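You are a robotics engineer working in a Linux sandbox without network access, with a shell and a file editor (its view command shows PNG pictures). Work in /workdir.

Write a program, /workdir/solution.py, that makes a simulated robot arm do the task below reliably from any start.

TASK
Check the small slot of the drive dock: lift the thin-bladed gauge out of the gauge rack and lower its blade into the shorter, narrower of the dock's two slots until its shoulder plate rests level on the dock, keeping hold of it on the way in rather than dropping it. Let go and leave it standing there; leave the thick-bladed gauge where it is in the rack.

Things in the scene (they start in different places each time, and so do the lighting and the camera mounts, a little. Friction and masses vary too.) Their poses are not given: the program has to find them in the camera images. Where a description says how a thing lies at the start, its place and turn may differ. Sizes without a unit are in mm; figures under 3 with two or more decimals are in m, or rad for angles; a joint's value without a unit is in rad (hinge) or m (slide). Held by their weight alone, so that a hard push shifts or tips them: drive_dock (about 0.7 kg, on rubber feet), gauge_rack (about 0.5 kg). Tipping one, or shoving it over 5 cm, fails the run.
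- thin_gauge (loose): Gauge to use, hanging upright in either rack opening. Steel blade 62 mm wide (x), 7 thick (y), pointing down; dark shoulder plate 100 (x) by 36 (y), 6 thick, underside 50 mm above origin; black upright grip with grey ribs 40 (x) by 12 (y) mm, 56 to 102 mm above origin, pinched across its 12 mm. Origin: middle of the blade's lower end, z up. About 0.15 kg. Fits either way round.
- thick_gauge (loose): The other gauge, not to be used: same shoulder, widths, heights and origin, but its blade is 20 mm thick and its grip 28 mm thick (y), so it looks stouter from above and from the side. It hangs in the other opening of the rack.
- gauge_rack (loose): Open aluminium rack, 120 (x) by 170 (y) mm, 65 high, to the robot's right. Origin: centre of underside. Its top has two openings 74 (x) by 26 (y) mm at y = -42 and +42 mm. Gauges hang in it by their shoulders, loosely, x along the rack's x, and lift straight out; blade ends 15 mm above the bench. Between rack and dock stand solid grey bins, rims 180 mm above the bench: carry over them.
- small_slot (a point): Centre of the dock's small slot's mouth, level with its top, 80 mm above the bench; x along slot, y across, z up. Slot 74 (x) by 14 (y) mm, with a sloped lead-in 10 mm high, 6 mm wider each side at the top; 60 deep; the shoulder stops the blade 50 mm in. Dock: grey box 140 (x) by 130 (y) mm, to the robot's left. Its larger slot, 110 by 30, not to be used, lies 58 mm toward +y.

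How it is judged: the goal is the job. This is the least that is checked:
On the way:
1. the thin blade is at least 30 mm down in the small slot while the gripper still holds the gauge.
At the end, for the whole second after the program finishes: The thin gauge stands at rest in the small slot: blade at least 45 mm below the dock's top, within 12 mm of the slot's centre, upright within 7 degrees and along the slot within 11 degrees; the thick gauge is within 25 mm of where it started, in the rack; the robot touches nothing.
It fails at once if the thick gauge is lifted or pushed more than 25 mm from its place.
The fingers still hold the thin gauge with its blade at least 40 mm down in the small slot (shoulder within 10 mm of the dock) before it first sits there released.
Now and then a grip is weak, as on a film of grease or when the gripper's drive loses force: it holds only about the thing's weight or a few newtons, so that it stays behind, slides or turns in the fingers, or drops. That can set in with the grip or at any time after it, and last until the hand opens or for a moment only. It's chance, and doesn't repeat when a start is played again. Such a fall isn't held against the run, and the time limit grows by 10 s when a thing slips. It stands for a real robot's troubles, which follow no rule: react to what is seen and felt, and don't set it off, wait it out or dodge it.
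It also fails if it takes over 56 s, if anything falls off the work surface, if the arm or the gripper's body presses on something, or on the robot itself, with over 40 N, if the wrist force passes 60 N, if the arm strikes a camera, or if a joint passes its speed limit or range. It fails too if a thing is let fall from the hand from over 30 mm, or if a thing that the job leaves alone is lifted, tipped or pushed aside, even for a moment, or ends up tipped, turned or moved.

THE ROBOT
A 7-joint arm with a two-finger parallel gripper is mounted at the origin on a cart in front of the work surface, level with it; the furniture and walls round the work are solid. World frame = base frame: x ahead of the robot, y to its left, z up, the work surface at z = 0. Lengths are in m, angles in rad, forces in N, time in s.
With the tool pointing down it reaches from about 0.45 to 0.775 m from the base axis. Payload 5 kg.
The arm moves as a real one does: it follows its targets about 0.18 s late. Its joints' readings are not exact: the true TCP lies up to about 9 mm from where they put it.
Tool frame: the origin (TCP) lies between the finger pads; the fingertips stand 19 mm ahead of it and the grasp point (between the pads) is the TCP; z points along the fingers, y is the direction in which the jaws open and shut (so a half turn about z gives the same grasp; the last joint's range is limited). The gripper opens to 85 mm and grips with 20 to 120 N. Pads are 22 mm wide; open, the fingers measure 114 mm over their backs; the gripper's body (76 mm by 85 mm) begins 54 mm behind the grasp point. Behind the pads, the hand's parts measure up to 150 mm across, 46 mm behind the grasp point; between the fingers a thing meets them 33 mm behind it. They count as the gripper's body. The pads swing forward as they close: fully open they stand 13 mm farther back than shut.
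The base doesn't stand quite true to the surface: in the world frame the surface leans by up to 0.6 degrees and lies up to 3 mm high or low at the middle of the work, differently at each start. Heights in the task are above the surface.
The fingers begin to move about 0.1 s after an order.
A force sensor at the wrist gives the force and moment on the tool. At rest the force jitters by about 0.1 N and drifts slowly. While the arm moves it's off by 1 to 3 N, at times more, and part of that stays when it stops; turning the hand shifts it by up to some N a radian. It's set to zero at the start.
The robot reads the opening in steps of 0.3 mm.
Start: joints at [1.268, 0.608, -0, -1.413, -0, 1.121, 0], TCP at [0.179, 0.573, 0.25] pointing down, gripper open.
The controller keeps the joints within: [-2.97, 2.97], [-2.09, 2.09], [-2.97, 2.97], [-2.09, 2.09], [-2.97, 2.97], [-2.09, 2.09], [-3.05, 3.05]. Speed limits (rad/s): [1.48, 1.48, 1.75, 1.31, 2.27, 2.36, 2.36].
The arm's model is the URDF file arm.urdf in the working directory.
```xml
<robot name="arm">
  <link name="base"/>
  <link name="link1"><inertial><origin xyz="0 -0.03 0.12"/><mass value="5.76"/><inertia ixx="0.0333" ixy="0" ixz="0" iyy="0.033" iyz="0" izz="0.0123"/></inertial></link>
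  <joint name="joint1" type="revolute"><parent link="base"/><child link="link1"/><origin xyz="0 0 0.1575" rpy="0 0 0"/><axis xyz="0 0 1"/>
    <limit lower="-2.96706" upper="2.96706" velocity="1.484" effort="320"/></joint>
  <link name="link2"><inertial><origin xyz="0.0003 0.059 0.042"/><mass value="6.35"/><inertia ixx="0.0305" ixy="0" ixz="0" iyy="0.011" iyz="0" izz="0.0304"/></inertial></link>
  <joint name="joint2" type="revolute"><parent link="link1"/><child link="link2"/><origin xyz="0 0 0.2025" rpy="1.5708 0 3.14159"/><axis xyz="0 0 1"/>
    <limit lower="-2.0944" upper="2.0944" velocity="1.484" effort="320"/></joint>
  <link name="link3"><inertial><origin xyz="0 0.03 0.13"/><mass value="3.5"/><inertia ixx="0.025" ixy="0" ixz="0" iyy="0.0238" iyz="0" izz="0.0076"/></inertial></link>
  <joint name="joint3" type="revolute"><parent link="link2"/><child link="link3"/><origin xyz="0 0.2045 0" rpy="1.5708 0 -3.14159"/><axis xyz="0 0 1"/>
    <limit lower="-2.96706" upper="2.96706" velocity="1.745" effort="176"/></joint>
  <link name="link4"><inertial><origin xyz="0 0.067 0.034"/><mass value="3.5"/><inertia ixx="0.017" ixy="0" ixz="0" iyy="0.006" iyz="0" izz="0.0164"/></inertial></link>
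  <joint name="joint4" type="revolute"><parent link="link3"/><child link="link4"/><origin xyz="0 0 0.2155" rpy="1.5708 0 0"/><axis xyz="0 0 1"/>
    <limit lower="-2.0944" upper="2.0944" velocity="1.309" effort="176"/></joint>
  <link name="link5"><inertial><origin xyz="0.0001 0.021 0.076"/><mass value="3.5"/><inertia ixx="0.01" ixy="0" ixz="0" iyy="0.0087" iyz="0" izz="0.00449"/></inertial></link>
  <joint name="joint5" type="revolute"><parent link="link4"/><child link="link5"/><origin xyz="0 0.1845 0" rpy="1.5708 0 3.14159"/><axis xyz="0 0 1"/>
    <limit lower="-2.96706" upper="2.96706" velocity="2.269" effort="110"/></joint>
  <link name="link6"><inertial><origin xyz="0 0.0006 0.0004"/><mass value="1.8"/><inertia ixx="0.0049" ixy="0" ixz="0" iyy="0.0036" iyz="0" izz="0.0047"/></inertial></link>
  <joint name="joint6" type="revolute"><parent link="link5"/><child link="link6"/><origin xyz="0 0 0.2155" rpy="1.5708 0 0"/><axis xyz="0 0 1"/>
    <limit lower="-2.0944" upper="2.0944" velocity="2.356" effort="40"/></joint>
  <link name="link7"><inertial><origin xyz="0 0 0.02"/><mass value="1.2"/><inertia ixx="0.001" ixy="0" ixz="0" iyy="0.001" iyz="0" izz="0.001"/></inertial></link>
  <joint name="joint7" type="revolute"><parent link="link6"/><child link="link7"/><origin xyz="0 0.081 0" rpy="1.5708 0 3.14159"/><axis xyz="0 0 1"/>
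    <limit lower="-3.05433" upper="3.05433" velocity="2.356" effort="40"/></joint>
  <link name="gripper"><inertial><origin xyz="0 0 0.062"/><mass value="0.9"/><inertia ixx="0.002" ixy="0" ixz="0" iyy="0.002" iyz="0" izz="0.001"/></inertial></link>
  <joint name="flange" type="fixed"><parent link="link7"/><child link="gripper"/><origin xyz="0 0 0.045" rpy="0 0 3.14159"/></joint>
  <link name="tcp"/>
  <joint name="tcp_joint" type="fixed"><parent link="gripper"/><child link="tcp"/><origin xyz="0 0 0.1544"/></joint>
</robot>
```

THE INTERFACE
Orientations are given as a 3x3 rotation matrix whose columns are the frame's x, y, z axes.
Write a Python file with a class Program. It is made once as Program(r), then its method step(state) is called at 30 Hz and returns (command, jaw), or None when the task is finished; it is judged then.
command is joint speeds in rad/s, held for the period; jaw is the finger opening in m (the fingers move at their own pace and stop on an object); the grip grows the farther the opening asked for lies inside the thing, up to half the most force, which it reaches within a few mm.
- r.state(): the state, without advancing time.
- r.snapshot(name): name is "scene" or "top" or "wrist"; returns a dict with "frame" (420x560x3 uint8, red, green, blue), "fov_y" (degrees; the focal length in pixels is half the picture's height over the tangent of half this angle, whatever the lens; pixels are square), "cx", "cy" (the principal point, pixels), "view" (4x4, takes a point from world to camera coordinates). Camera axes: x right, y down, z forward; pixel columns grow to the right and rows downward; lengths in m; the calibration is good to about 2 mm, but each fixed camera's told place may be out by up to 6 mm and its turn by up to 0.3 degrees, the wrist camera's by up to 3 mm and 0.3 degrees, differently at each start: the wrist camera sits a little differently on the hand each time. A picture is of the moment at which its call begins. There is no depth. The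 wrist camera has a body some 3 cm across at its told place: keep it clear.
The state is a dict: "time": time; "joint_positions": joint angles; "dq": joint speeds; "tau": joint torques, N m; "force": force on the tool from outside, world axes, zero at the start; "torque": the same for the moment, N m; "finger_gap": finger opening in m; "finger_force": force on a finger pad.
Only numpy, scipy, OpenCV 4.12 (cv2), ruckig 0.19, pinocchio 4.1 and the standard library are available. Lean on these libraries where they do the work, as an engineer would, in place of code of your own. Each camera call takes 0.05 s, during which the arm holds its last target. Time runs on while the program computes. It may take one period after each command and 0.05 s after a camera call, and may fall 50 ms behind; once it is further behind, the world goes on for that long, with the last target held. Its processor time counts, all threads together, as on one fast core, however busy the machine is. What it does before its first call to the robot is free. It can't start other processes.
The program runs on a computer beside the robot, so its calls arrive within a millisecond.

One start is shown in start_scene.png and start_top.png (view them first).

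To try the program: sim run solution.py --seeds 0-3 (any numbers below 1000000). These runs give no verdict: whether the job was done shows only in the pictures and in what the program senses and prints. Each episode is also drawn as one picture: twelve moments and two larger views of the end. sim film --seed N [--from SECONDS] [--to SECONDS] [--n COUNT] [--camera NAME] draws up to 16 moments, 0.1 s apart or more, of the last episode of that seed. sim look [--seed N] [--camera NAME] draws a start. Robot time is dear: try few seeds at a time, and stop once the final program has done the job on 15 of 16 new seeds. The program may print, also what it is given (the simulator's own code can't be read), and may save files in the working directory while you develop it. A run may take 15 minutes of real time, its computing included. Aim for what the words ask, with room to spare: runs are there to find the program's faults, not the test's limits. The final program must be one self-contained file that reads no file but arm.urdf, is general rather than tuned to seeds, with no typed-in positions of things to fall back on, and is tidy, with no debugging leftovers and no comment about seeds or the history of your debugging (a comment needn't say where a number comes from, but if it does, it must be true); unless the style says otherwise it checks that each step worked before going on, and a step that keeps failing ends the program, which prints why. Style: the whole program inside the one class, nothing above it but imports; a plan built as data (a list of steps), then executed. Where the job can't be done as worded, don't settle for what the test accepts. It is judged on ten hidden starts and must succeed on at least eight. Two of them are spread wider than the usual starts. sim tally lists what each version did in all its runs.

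View /workdir/start_scene.png

View /workdir/start_top.png

```bash
cd /workdir; ls -la; sim --help; sim run --help; sim look --help; sim film --help; nproc; python3 -V
```

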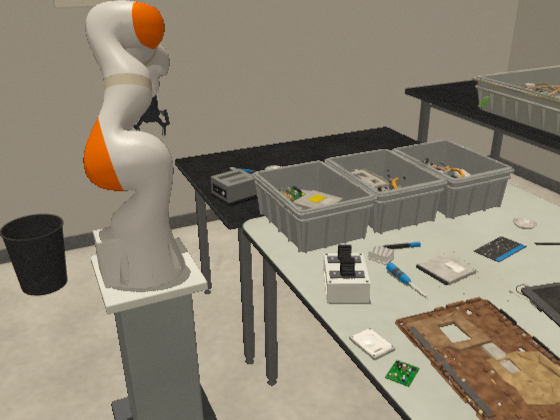

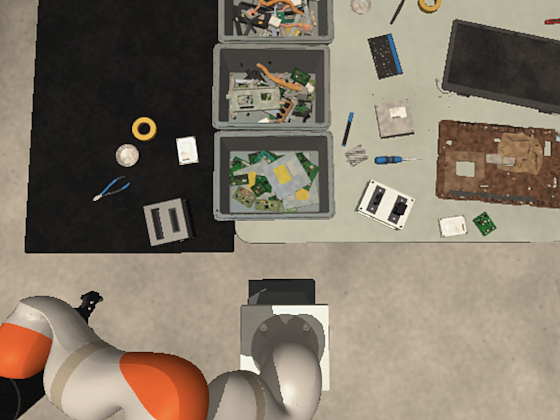

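```text
total 672
drwxr-xr-x  3 agent agent   4096 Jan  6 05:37 .
drwxr-xr-x 23 root  root    4096 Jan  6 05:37 ..
-rw-r--r--  1 agent agent   3293 Jan  1  1970 arm.urdf
drwxr-xr-x  2 agent agent   4096 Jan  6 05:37 pics
-rw-r--r--  1 agent agent 355012 Jan  1  1970 start_scene.png
-rw-r--r--  1 agent agent 315380 Jan  1  1970 start_top.png
usage: sim [-h] {run,look,film,tally} ...

positional arguments:
  {run,look,film,tally}

options:
  -h, --help            show this help message and exit
usage: sim run [-h] [--seeds SEEDS] [--film] program

positional arguments:
  program

options:
  -h, --help     show this help message and exit
  --seeds SEEDS
  --film
usage: sim look [-h] [--seed SEED] [--camera CAMERA]

options:
  -h, --help       show this help message and exit
  --seed SEED
  --camera CAMERA
usage: sim film [-h] [--seed SEED] [--from START] [--to STOP] [--n N]
                [--camera CAMERA]

options:
  -h, --help       show this help message and exit
  --seed SEED
  --from START
  --to STOP
  --n N
  --camera CAMERA
4
Python 3.13.15
```

```bash
cd /workdir; for s in 0 1 2 3 4 5 6 7 8 9 10 11; do sim look --seed $s --camera top; done; sim look --seed 0 --camera wrist; ls pics
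```

```text
picture: /workdir/pics/look_1.png
picture: /workdir/pics/look_2.png
picture: /workdir/pics/look_3.png
picture: /workdir/pics/look_4.png
picture: /workdir/pics/look_5.png
picture: /workdir/pics/look_6.png
picture: /workdir/pics/look_7.png
picture: /workdir/pics/look_8.png
picture: /workdir/pics/look_9.png
picture: /workdir/pics/look_10.png
picture: /workdir/pics/look_11.png
picture: /workdir/pics/look_12.png
picture: /workdir/pics/look_13.png
look_1.png
look_10.png
look_11.png
look_12.png
look_13.png
look_2.png
look_3.png
look_4.png
look_5.png
look_6.png
look_7.png
look_8.png
look_9.png
```

```bash
cd /workdir; python3 -c "
import cv2,numpy as np
im=[cv2.imread(f'pics/look_{i}.png') for i in range(1,13)]
print(im[0].shape)
im=[i[60:320] for i in im]
cv2.imwrite('m.png',np.vstack([np.hstack(im[i*3:i*3+3]) for i in range(4)]))"
```

View /workdir/m.png

View /workdir/pics/look_13.png

```text
(420, 560, 3)
```

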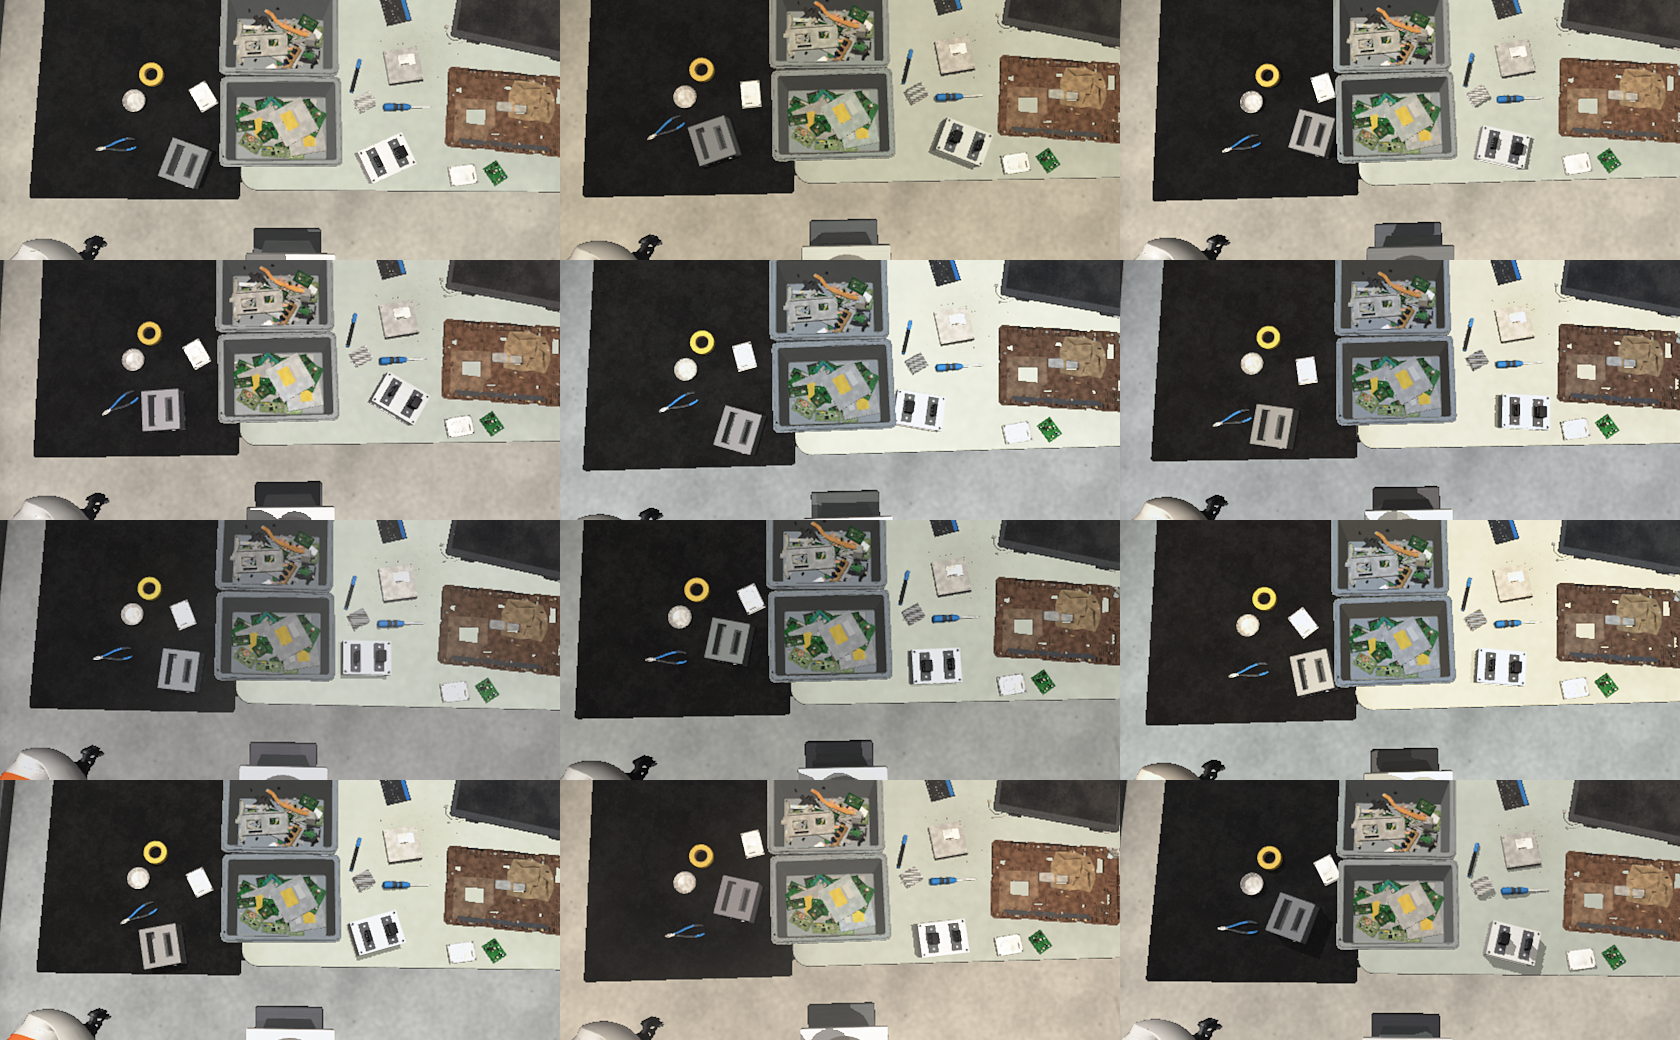

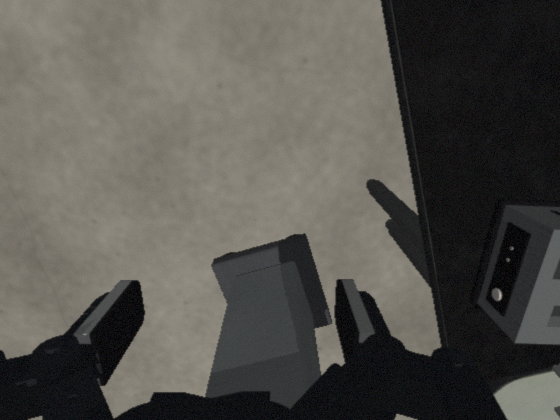

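```bash
cd /workdir; mkdir -p d; cat > probe.py <<'E'
import numpy as np, pickle, time, pinocchio as pin
class Program:
    def __init__(s,r):
        s.r=r
    def step(s,st):
        np.set_printoptions(precision=4,suppress=True)
        m=pin.buildModelFromUrdf('arm.urdf');d=m.createData()
        pin.framesForwardKinematics(m,d,np.array(st['joint_positions']));T=d.oMf[m.getFrameId('tcp')].homogeneous
        o={n:s.r.snapshot(n) for n in('top','scene','wrist')}
        print(st);print(T)
        for n,c in o.items():
            print(n,{k:v for k,v in c.items() if k not in('frame','view')});print(np.linalg.inv(c['view']))
        print(np.linalg.inv(T)@np.linalg.inv(o['wrist']['view']))
        pickle.dump(o,open(f'd/p_{time.time():.3f}.pkl','wb'))
E
sim run probe.py --seeds 4; ls d
```

```text
seed 4: ran (1.45 s)
  peaks (forces smoothed over 0.04 s; joint_speed as a share of its limit): {'wrist_N': 0.03, 'joint_speed': 0.0}
  printed:
    {'time': 0.0, 'joint_positions': array([ 1.268 ,  0.6078,  0.    , -1.4132,  0.    ,  1.1206, -0.0001]), 'dq': array([-0.001 , -0.0013, -0.0017,  0.0014,  0.0015,  0.0001,  0.0001]), 'tau': array([ -0.3316, -58.0516,  -0.6083,  23.8008,  -0.6675,   0.0885,
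            -0.0166]), 'force': array([0., 0., 0.]), 'torque': array([ 0.0158, -0.0113,  0.017 ]), 'finger_force': 0.0, 'finger_gap': 0.08539999999999999}
    [[ 0.2981  0.9545 -0.      0.1789]
     [ 0.9545 -0.2981  0.      0.5727]
     [ 0.     -0.     -1.      0.2503]
     [ 0.      0.      0.      1.    ]]
    top {'fov_y': 58.1300686728203, 'cx': 280.9293354059778, 'cy': 203.1332875412257}
    [[-0.0328 -0.9936  0.108   0.404 ]
     [-0.9994  0.0318 -0.0106  0.0276]
     [ 0.0071 -0.1083 -0.9941  1.3791]
     [ 0.      0.      0.      1.    ]]
    scene {'fov_y': 40.96666334646081, 'cx': 289.39326508917804, 'cy': 212.90688136420937}
    [[ 0.8989 -0.1934  0.393  -0.2377]
     [-0.4381 -0.3944  0.8078 -1.5672]
     [-0.0012 -0.8984 -0.4393  0.9294]
     [ 0.      0.      0.      1.    ]]
    wrist {'fov_y': 64.20264469987431, 'cx': 280.7488563643405, 'cy': 209.57748307416864}
    [[ 0.9545 -0.2826 -0.0953  0.2215]
     [-0.2983 -0.9033 -0.3084  0.6471]
     [ 0.0011  0.3228 -0.9465  0.3734]
     [ 0.      0.      0.      1.    ]]
    [[-0.0002 -0.9465 -0.3228  0.0837]
     [ 1.     -0.0005  0.001   0.0185]
     [-0.0011 -0.3228  0.9465 -0.1231]
     [ 0.      0.      0.      1.    ]]
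1 run
p_1799214070.798.pkl
```

```bash
cd /workdir; cat > t1.py <<'E'
import cv2,numpy as np,pickle,glob
c=pickle.load(open(glob.glob('d/p_*')[0],'rb'))['top']
def warp(c,z,x0,y0,nx,ny,res):
    f=210/np.tan(np.radians(c['fov_y'])/2);K=np.array([[f,0,c['cx']],[0,f,c['cy']],[0,0,1]])
    H=K@c['view'][:3]@np.array([[res,0,x0],[0,res,y0],[0,0,z],[0,0,1]])
    return cv2.warpPerspective(c['frame'][...,::-1],H,(nx,ny),flags=cv2.WARP_INVERSE_MAP|cv2.INTER_CUBIC)
cv2.imwrite('m.png',np.hstack([warp(c,z,.3,-.5,500,1100,.001) for z in(.065,.08,.18)]))
E
python3 t1.py
```

View /workdir/m.png

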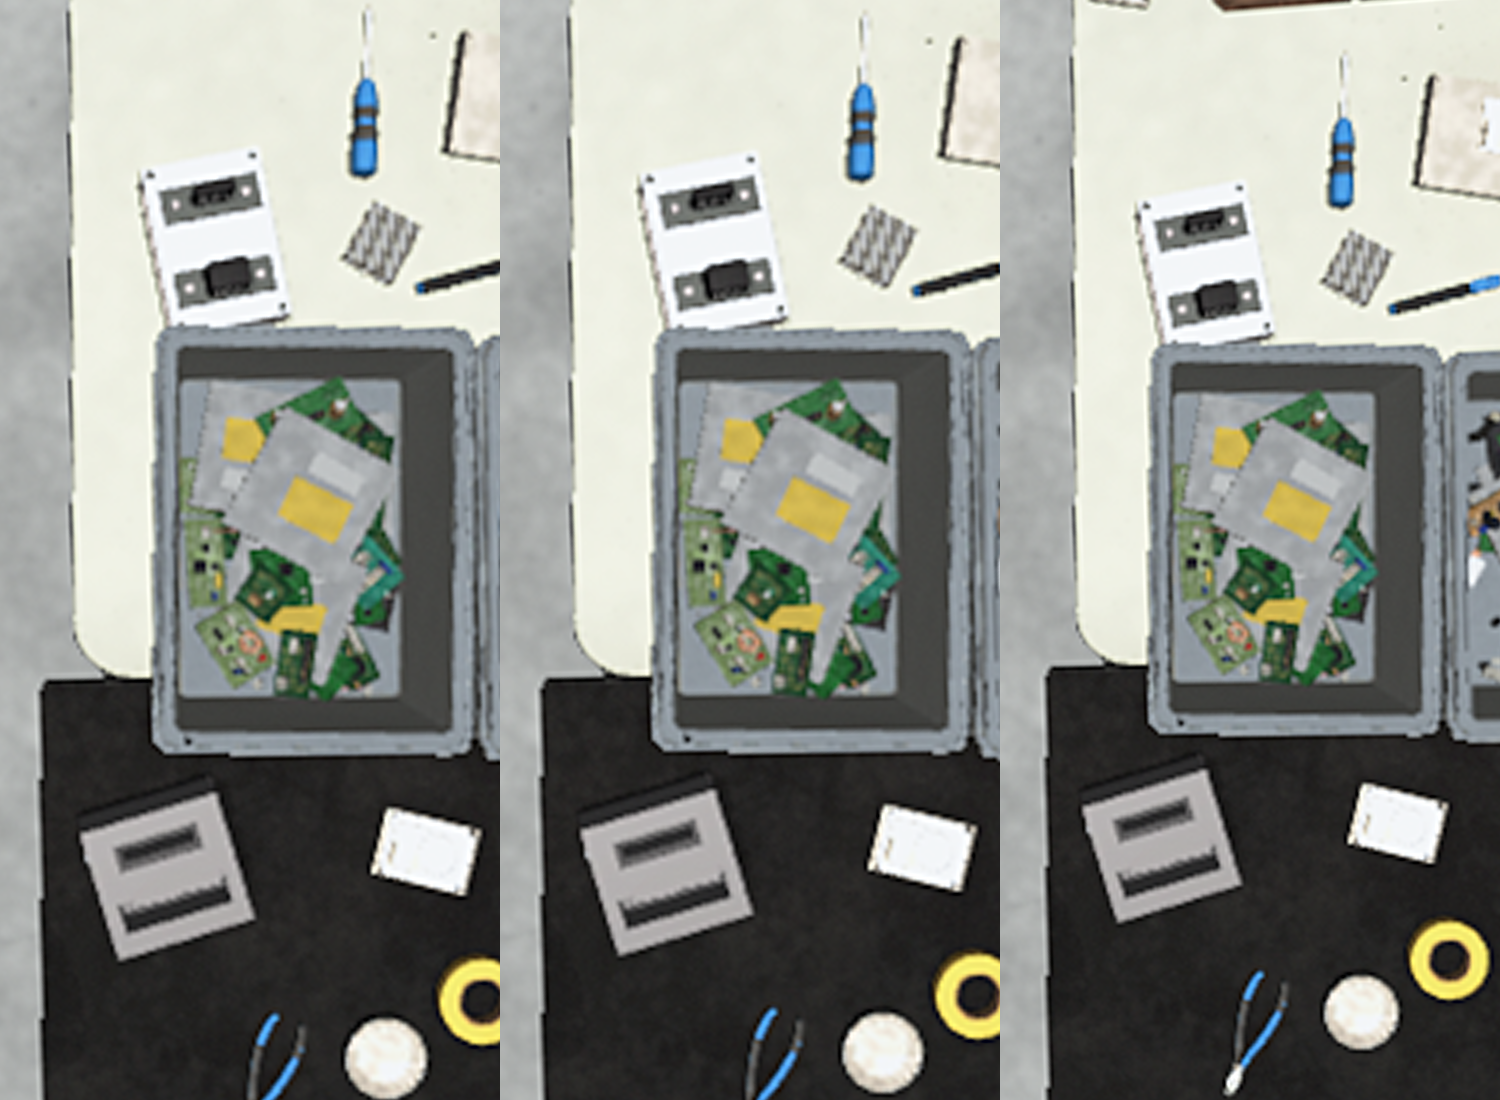

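```bash
cd /workdir; for s in $(seq 12 47); do sim look --seed $s --camera top; done >/dev/null; cat > t2.py <<'E'
import cv2,numpy as np,pickle,glob,time
cv2.setNumThreads(1)
c0=pickle.load(open(glob.glob('d/p_*')[0],'rb'))['top']
def warp(c,z,x0,y0,nx,ny,res):
    f=210/np.tan(np.radians(c['fov_y'])/2);K=np.array([[f,0,c['cx']],[0,f,c['cy']],[0,0,1]])
    H=K@c['view'][:3]@np.array([[res,0,x0],[0,res,y0],[0,0,z],[0,0,1]])
    return cv2.warpPerspective(c['frame'].mean(2).astype('f'),H,(nx,ny),flags=cv2.WARP_INVERSE_MAP|cv2.INTER_LINEAR)
def find(c,z,y0,rects,angs):
    res=.004;img=warp(c,z,.2,y0,190,200,res);best=[]
    g=(np.arange(57*2)-56.5)*res/2;X,Y=np.meshgrid(g,g)
    for a in angs:
        u=np.cos(a)*X+np.sin(a)*Y;v=-np.sin(a)*X+np.cos(a)*Y
        t=np.zeros(X.shape,'f');m=t.copy()
        for y,w,h,val in rects:
            k=(abs(u)<w/2)&(abs(v-y)<h/2);t[k]=val;m[k]=1
        t=cv2.resize(t,(57,57),interpolation=cv2.INTER_AREA);m=(cv2.resize(m,(57,57),interpolation=cv2.INTER_AREA)>.99).astype('f')
        n=m.sum();t=(t-(t*m).sum()/n)*m;t/=np.linalg.norm(t)
        cc=lambda a,b:cv2.matchTemplate(a,b,cv2.TM_CCORR)
        s=cc(img,t)/np.sqrt(np.maximum(cc(img*img,m)-cc(img,m)**2/n,0)+n*25)
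        _,sc,_,l=cv2.minMaxLoc(s);best.append((sc,.2+(l[0]+28)*res,y0+(l[1]+28)*res,np.degrees(a)))
    b=max(best);o=[k[0] for k in best if np.hypot(k[1]-b[1],k[2]-b[2])>.03 or abs(k[3]-b[3])>30]
    return np.round(b+(max(o),),3)
np.set_printoptions(suppress=True,linewidth=200)
ims=[]
for s in range(48):
    c=dict(c0,frame=cv2.imread(f'pics/look_{s+1 if s<12 else s+2}.png'));t=time.time();ims.append(c['frame'][140:270,110:450])
    print(s,find(c,.08,0,[(0,.16,.15,0),(0,.14,.13,1),(-.03,.086,.026,.3),(.028,.11,.03,.3)],np.radians(np.arange(-180,180,6))),
     find(c,.071,-.8,[(0,.12,.17,1),(-.042,.1,.036,.3),(.042,.1,.036,.3),(-.042,.04,.024,0),(.042,.04,.024,0)],np.radians(np.arange(-90,90,6))),round(time.time()-t,2))
cv2.imwrite('m.png',np.vstack([np.hstack(ims[12+i*4:16+i*4]) for i in range(9)]))
E
python3 t2.py
```

View /workdir/m.png

```text
0 [  0.89    0.488   0.352 -24.      0.822] [ 0.866  0.488 -0.352 24.     0.646] 0.1
1 [ 0.862  0.572  0.46  18.     0.799] [  0.886   0.54   -0.42  -24.      0.642] 0.1
2 [  0.924   0.592   0.324 -18.      0.819] [  0.838   0.524  -0.344 -18.      0.642] 0.1
3 [0.883 0.536 0.432 0.    0.812] [  0.89    0.552  -0.408 -36.      0.626] 0.1
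4 [  0.889   0.468   0.372 -18.      0.826] [  0.92    0.516  -0.26  -12.      0.627] 0.1
5 [  0.86    0.48    0.46  -12.      0.801] [ 0.862  0.504 -0.42  -6.     0.616] 0.1
6 [ 0.864  0.536  0.368 -6.     0.807] [ 0.892  0.56  -0.288  0.     0.648] 0.1
7 [  0.864   0.636   0.408 -12.      0.789] [ 0.904  0.528 -0.32   0.     0.632] 0.1
8 [ 0.883  0.524  0.324 12.     0.815] [ 0.884  0.524 -0.336 -6.     0.625] 0.1
9 [0.862 0.48  0.432 6.    0.806] [ 0.874  0.504 -0.324 12.     0.65 ] 0.1
10 [  0.839   0.648   0.376 -12.      0.788] [ 0.882  0.484 -0.34   6.     0.624] 0.1
11 [  0.913   0.58    0.396 -24.      0.831] [  0.83    0.468  -0.376 -18.      0.7  ] 0.1
12 [  0.819   0.504   0.336 -18.      0.781] [  0.867   0.488  -0.328 -12.      0.61 ] 0.1
13 [  0.908   0.556   0.412 -12.      0.84 ] [ 0.914  0.584 -0.292  0.     0.65 ] 0.1
14 [ 0.81   0.528  0.324 12.     0.738] [ 0.88   0.512 -0.352  6.     0.634] 0.09
15 [  0.875   0.508   0.392 -18.      0.815] [ 0.885  0.488 -0.304 -6.     0.613] 0.1
16 [ 0.88   0.648  0.364 -6.     0.813] [ 0.874  0.576 -0.336  6.     0.642] 0.1
17 [ 0.878  0.548  0.34  -6.     0.799] [ 0.881  0.576 -0.356  0.     0.66 ] 0.1
18 [  0.865   0.528   0.324 -18.      0.809] [ 0.905  0.528 -0.356  6.     0.644] 0.1
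19 [  0.879   0.504   0.484 -18.      0.819] [ 0.907  0.504 -0.276  6.     0.623] 0.1
20 [0.791 0.62  0.388 0.    0.7  ] [ 0.731  0.556 -0.336 18.     0.637] 0.1
21 [  0.867   0.604   0.392 -18.      0.802] [  0.889   0.496  -0.276 -18.      0.602] 0.1
22 [0.899 0.56  0.44  6.    0.814] [ 0.88   0.548 -0.348 -6.     0.618] 0.1
23 [  0.91    0.52    0.356 -18.      0.832] [  0.828   0.496  -0.404 -24.      0.681] 0.1
24 [0.825 0.588 0.292 0.    0.733] [  0.891   0.52   -0.44  -42.      0.636] 0.1
25 [ 0.881  0.56   0.396 -6.     0.798] [ 0.84   0.496 -0.368 12.     0.674] 0.1
26 [0.878 0.564 0.336 6.    0.819] [  0.885   0.492  -0.408 -12.      0.641] 0.1
27 [  0.856   0.544   0.388 -12.      0.802] [ 0.851  0.54  -0.356  0.     0.617] 0.1
28 [  0.871   0.612   0.372 -18.      0.798] [ 0.903  0.54  -0.284 36.     0.627] 0.1
29 [  0.871   0.564   0.36  -12.      0.812] [  0.898   0.504  -0.376 -18.      0.623] 0.1
30 [0.859 0.536 0.3   0.    0.762] [  0.857   0.52   -0.36  -24.      0.592] 0.1
31 [ 0.874  0.596  0.42  -6.     0.793] [  0.888   0.524  -0.356 -18.      0.611] 0.09
32 [ 0.845  0.536  0.468 -6.     0.785] [ 0.865  0.564 -0.356  6.     0.628] 0.09
33 [  0.909   0.576   0.412 -12.      0.811] [ 0.833  0.444 -0.448  6.     0.625] 0.09
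34 [0.927 0.592 0.34  6.    0.844] [ 0.87   0.5   -0.328  0.     0.632] 0.09
35 [ 0.914  0.564  0.468 18.     0.802] [ 0.885  0.476 -0.28  12.     0.645] 0.1
36 [ 0.887  0.484  0.348 -6.     0.825] [ 0.863  0.512 -0.424 30.     0.647] 0.09
37 [0.916 0.5   0.376 6.    0.824] [  0.902   0.492  -0.34  -24.      0.64 ] 0.09
38 [0.897 0.524 0.38  6.    0.79 ] [ 0.887  0.54  -0.384  6.     0.643] 0.09
39 [ 0.841  0.584  0.324 -6.     0.777] [ 0.872  0.524 -0.32  -6.     0.63 ] 0.1
40 [  0.904   0.492   0.336 -24.      0.803] [  0.868   0.528  -0.384 -12.      0.637] 0.1
41 [ 0.908  0.472  0.476 12.     0.833] [ 0.877  0.468 -0.356 12.     0.627] 0.1
42 [0.889 0.524 0.44  6.    0.812] [ 0.898  0.48  -0.308  0.     0.659] 0.09
43 [ 0.849  0.5    0.324 12.     0.789] [  0.89    0.528  -0.372 -30.      0.619] 0.09
44 [ 0.896  0.556  0.316 18.     0.812] [  0.895   0.512  -0.42  -24.      0.658] 0.09
45 [ 0.902  0.536  0.364 12.     0.819] [ 0.849  0.512 -0.412  6.     0.705] 0.09
46 [0.837 0.496 0.312 6.    0.769] [ 0.86   0.492 -0.4    6.     0.631] 0.1
47 [  0.918   0.628   0.4   -18.      0.834] [ 0.906  0.556 -0.3   42.     0.642] 0.1
```

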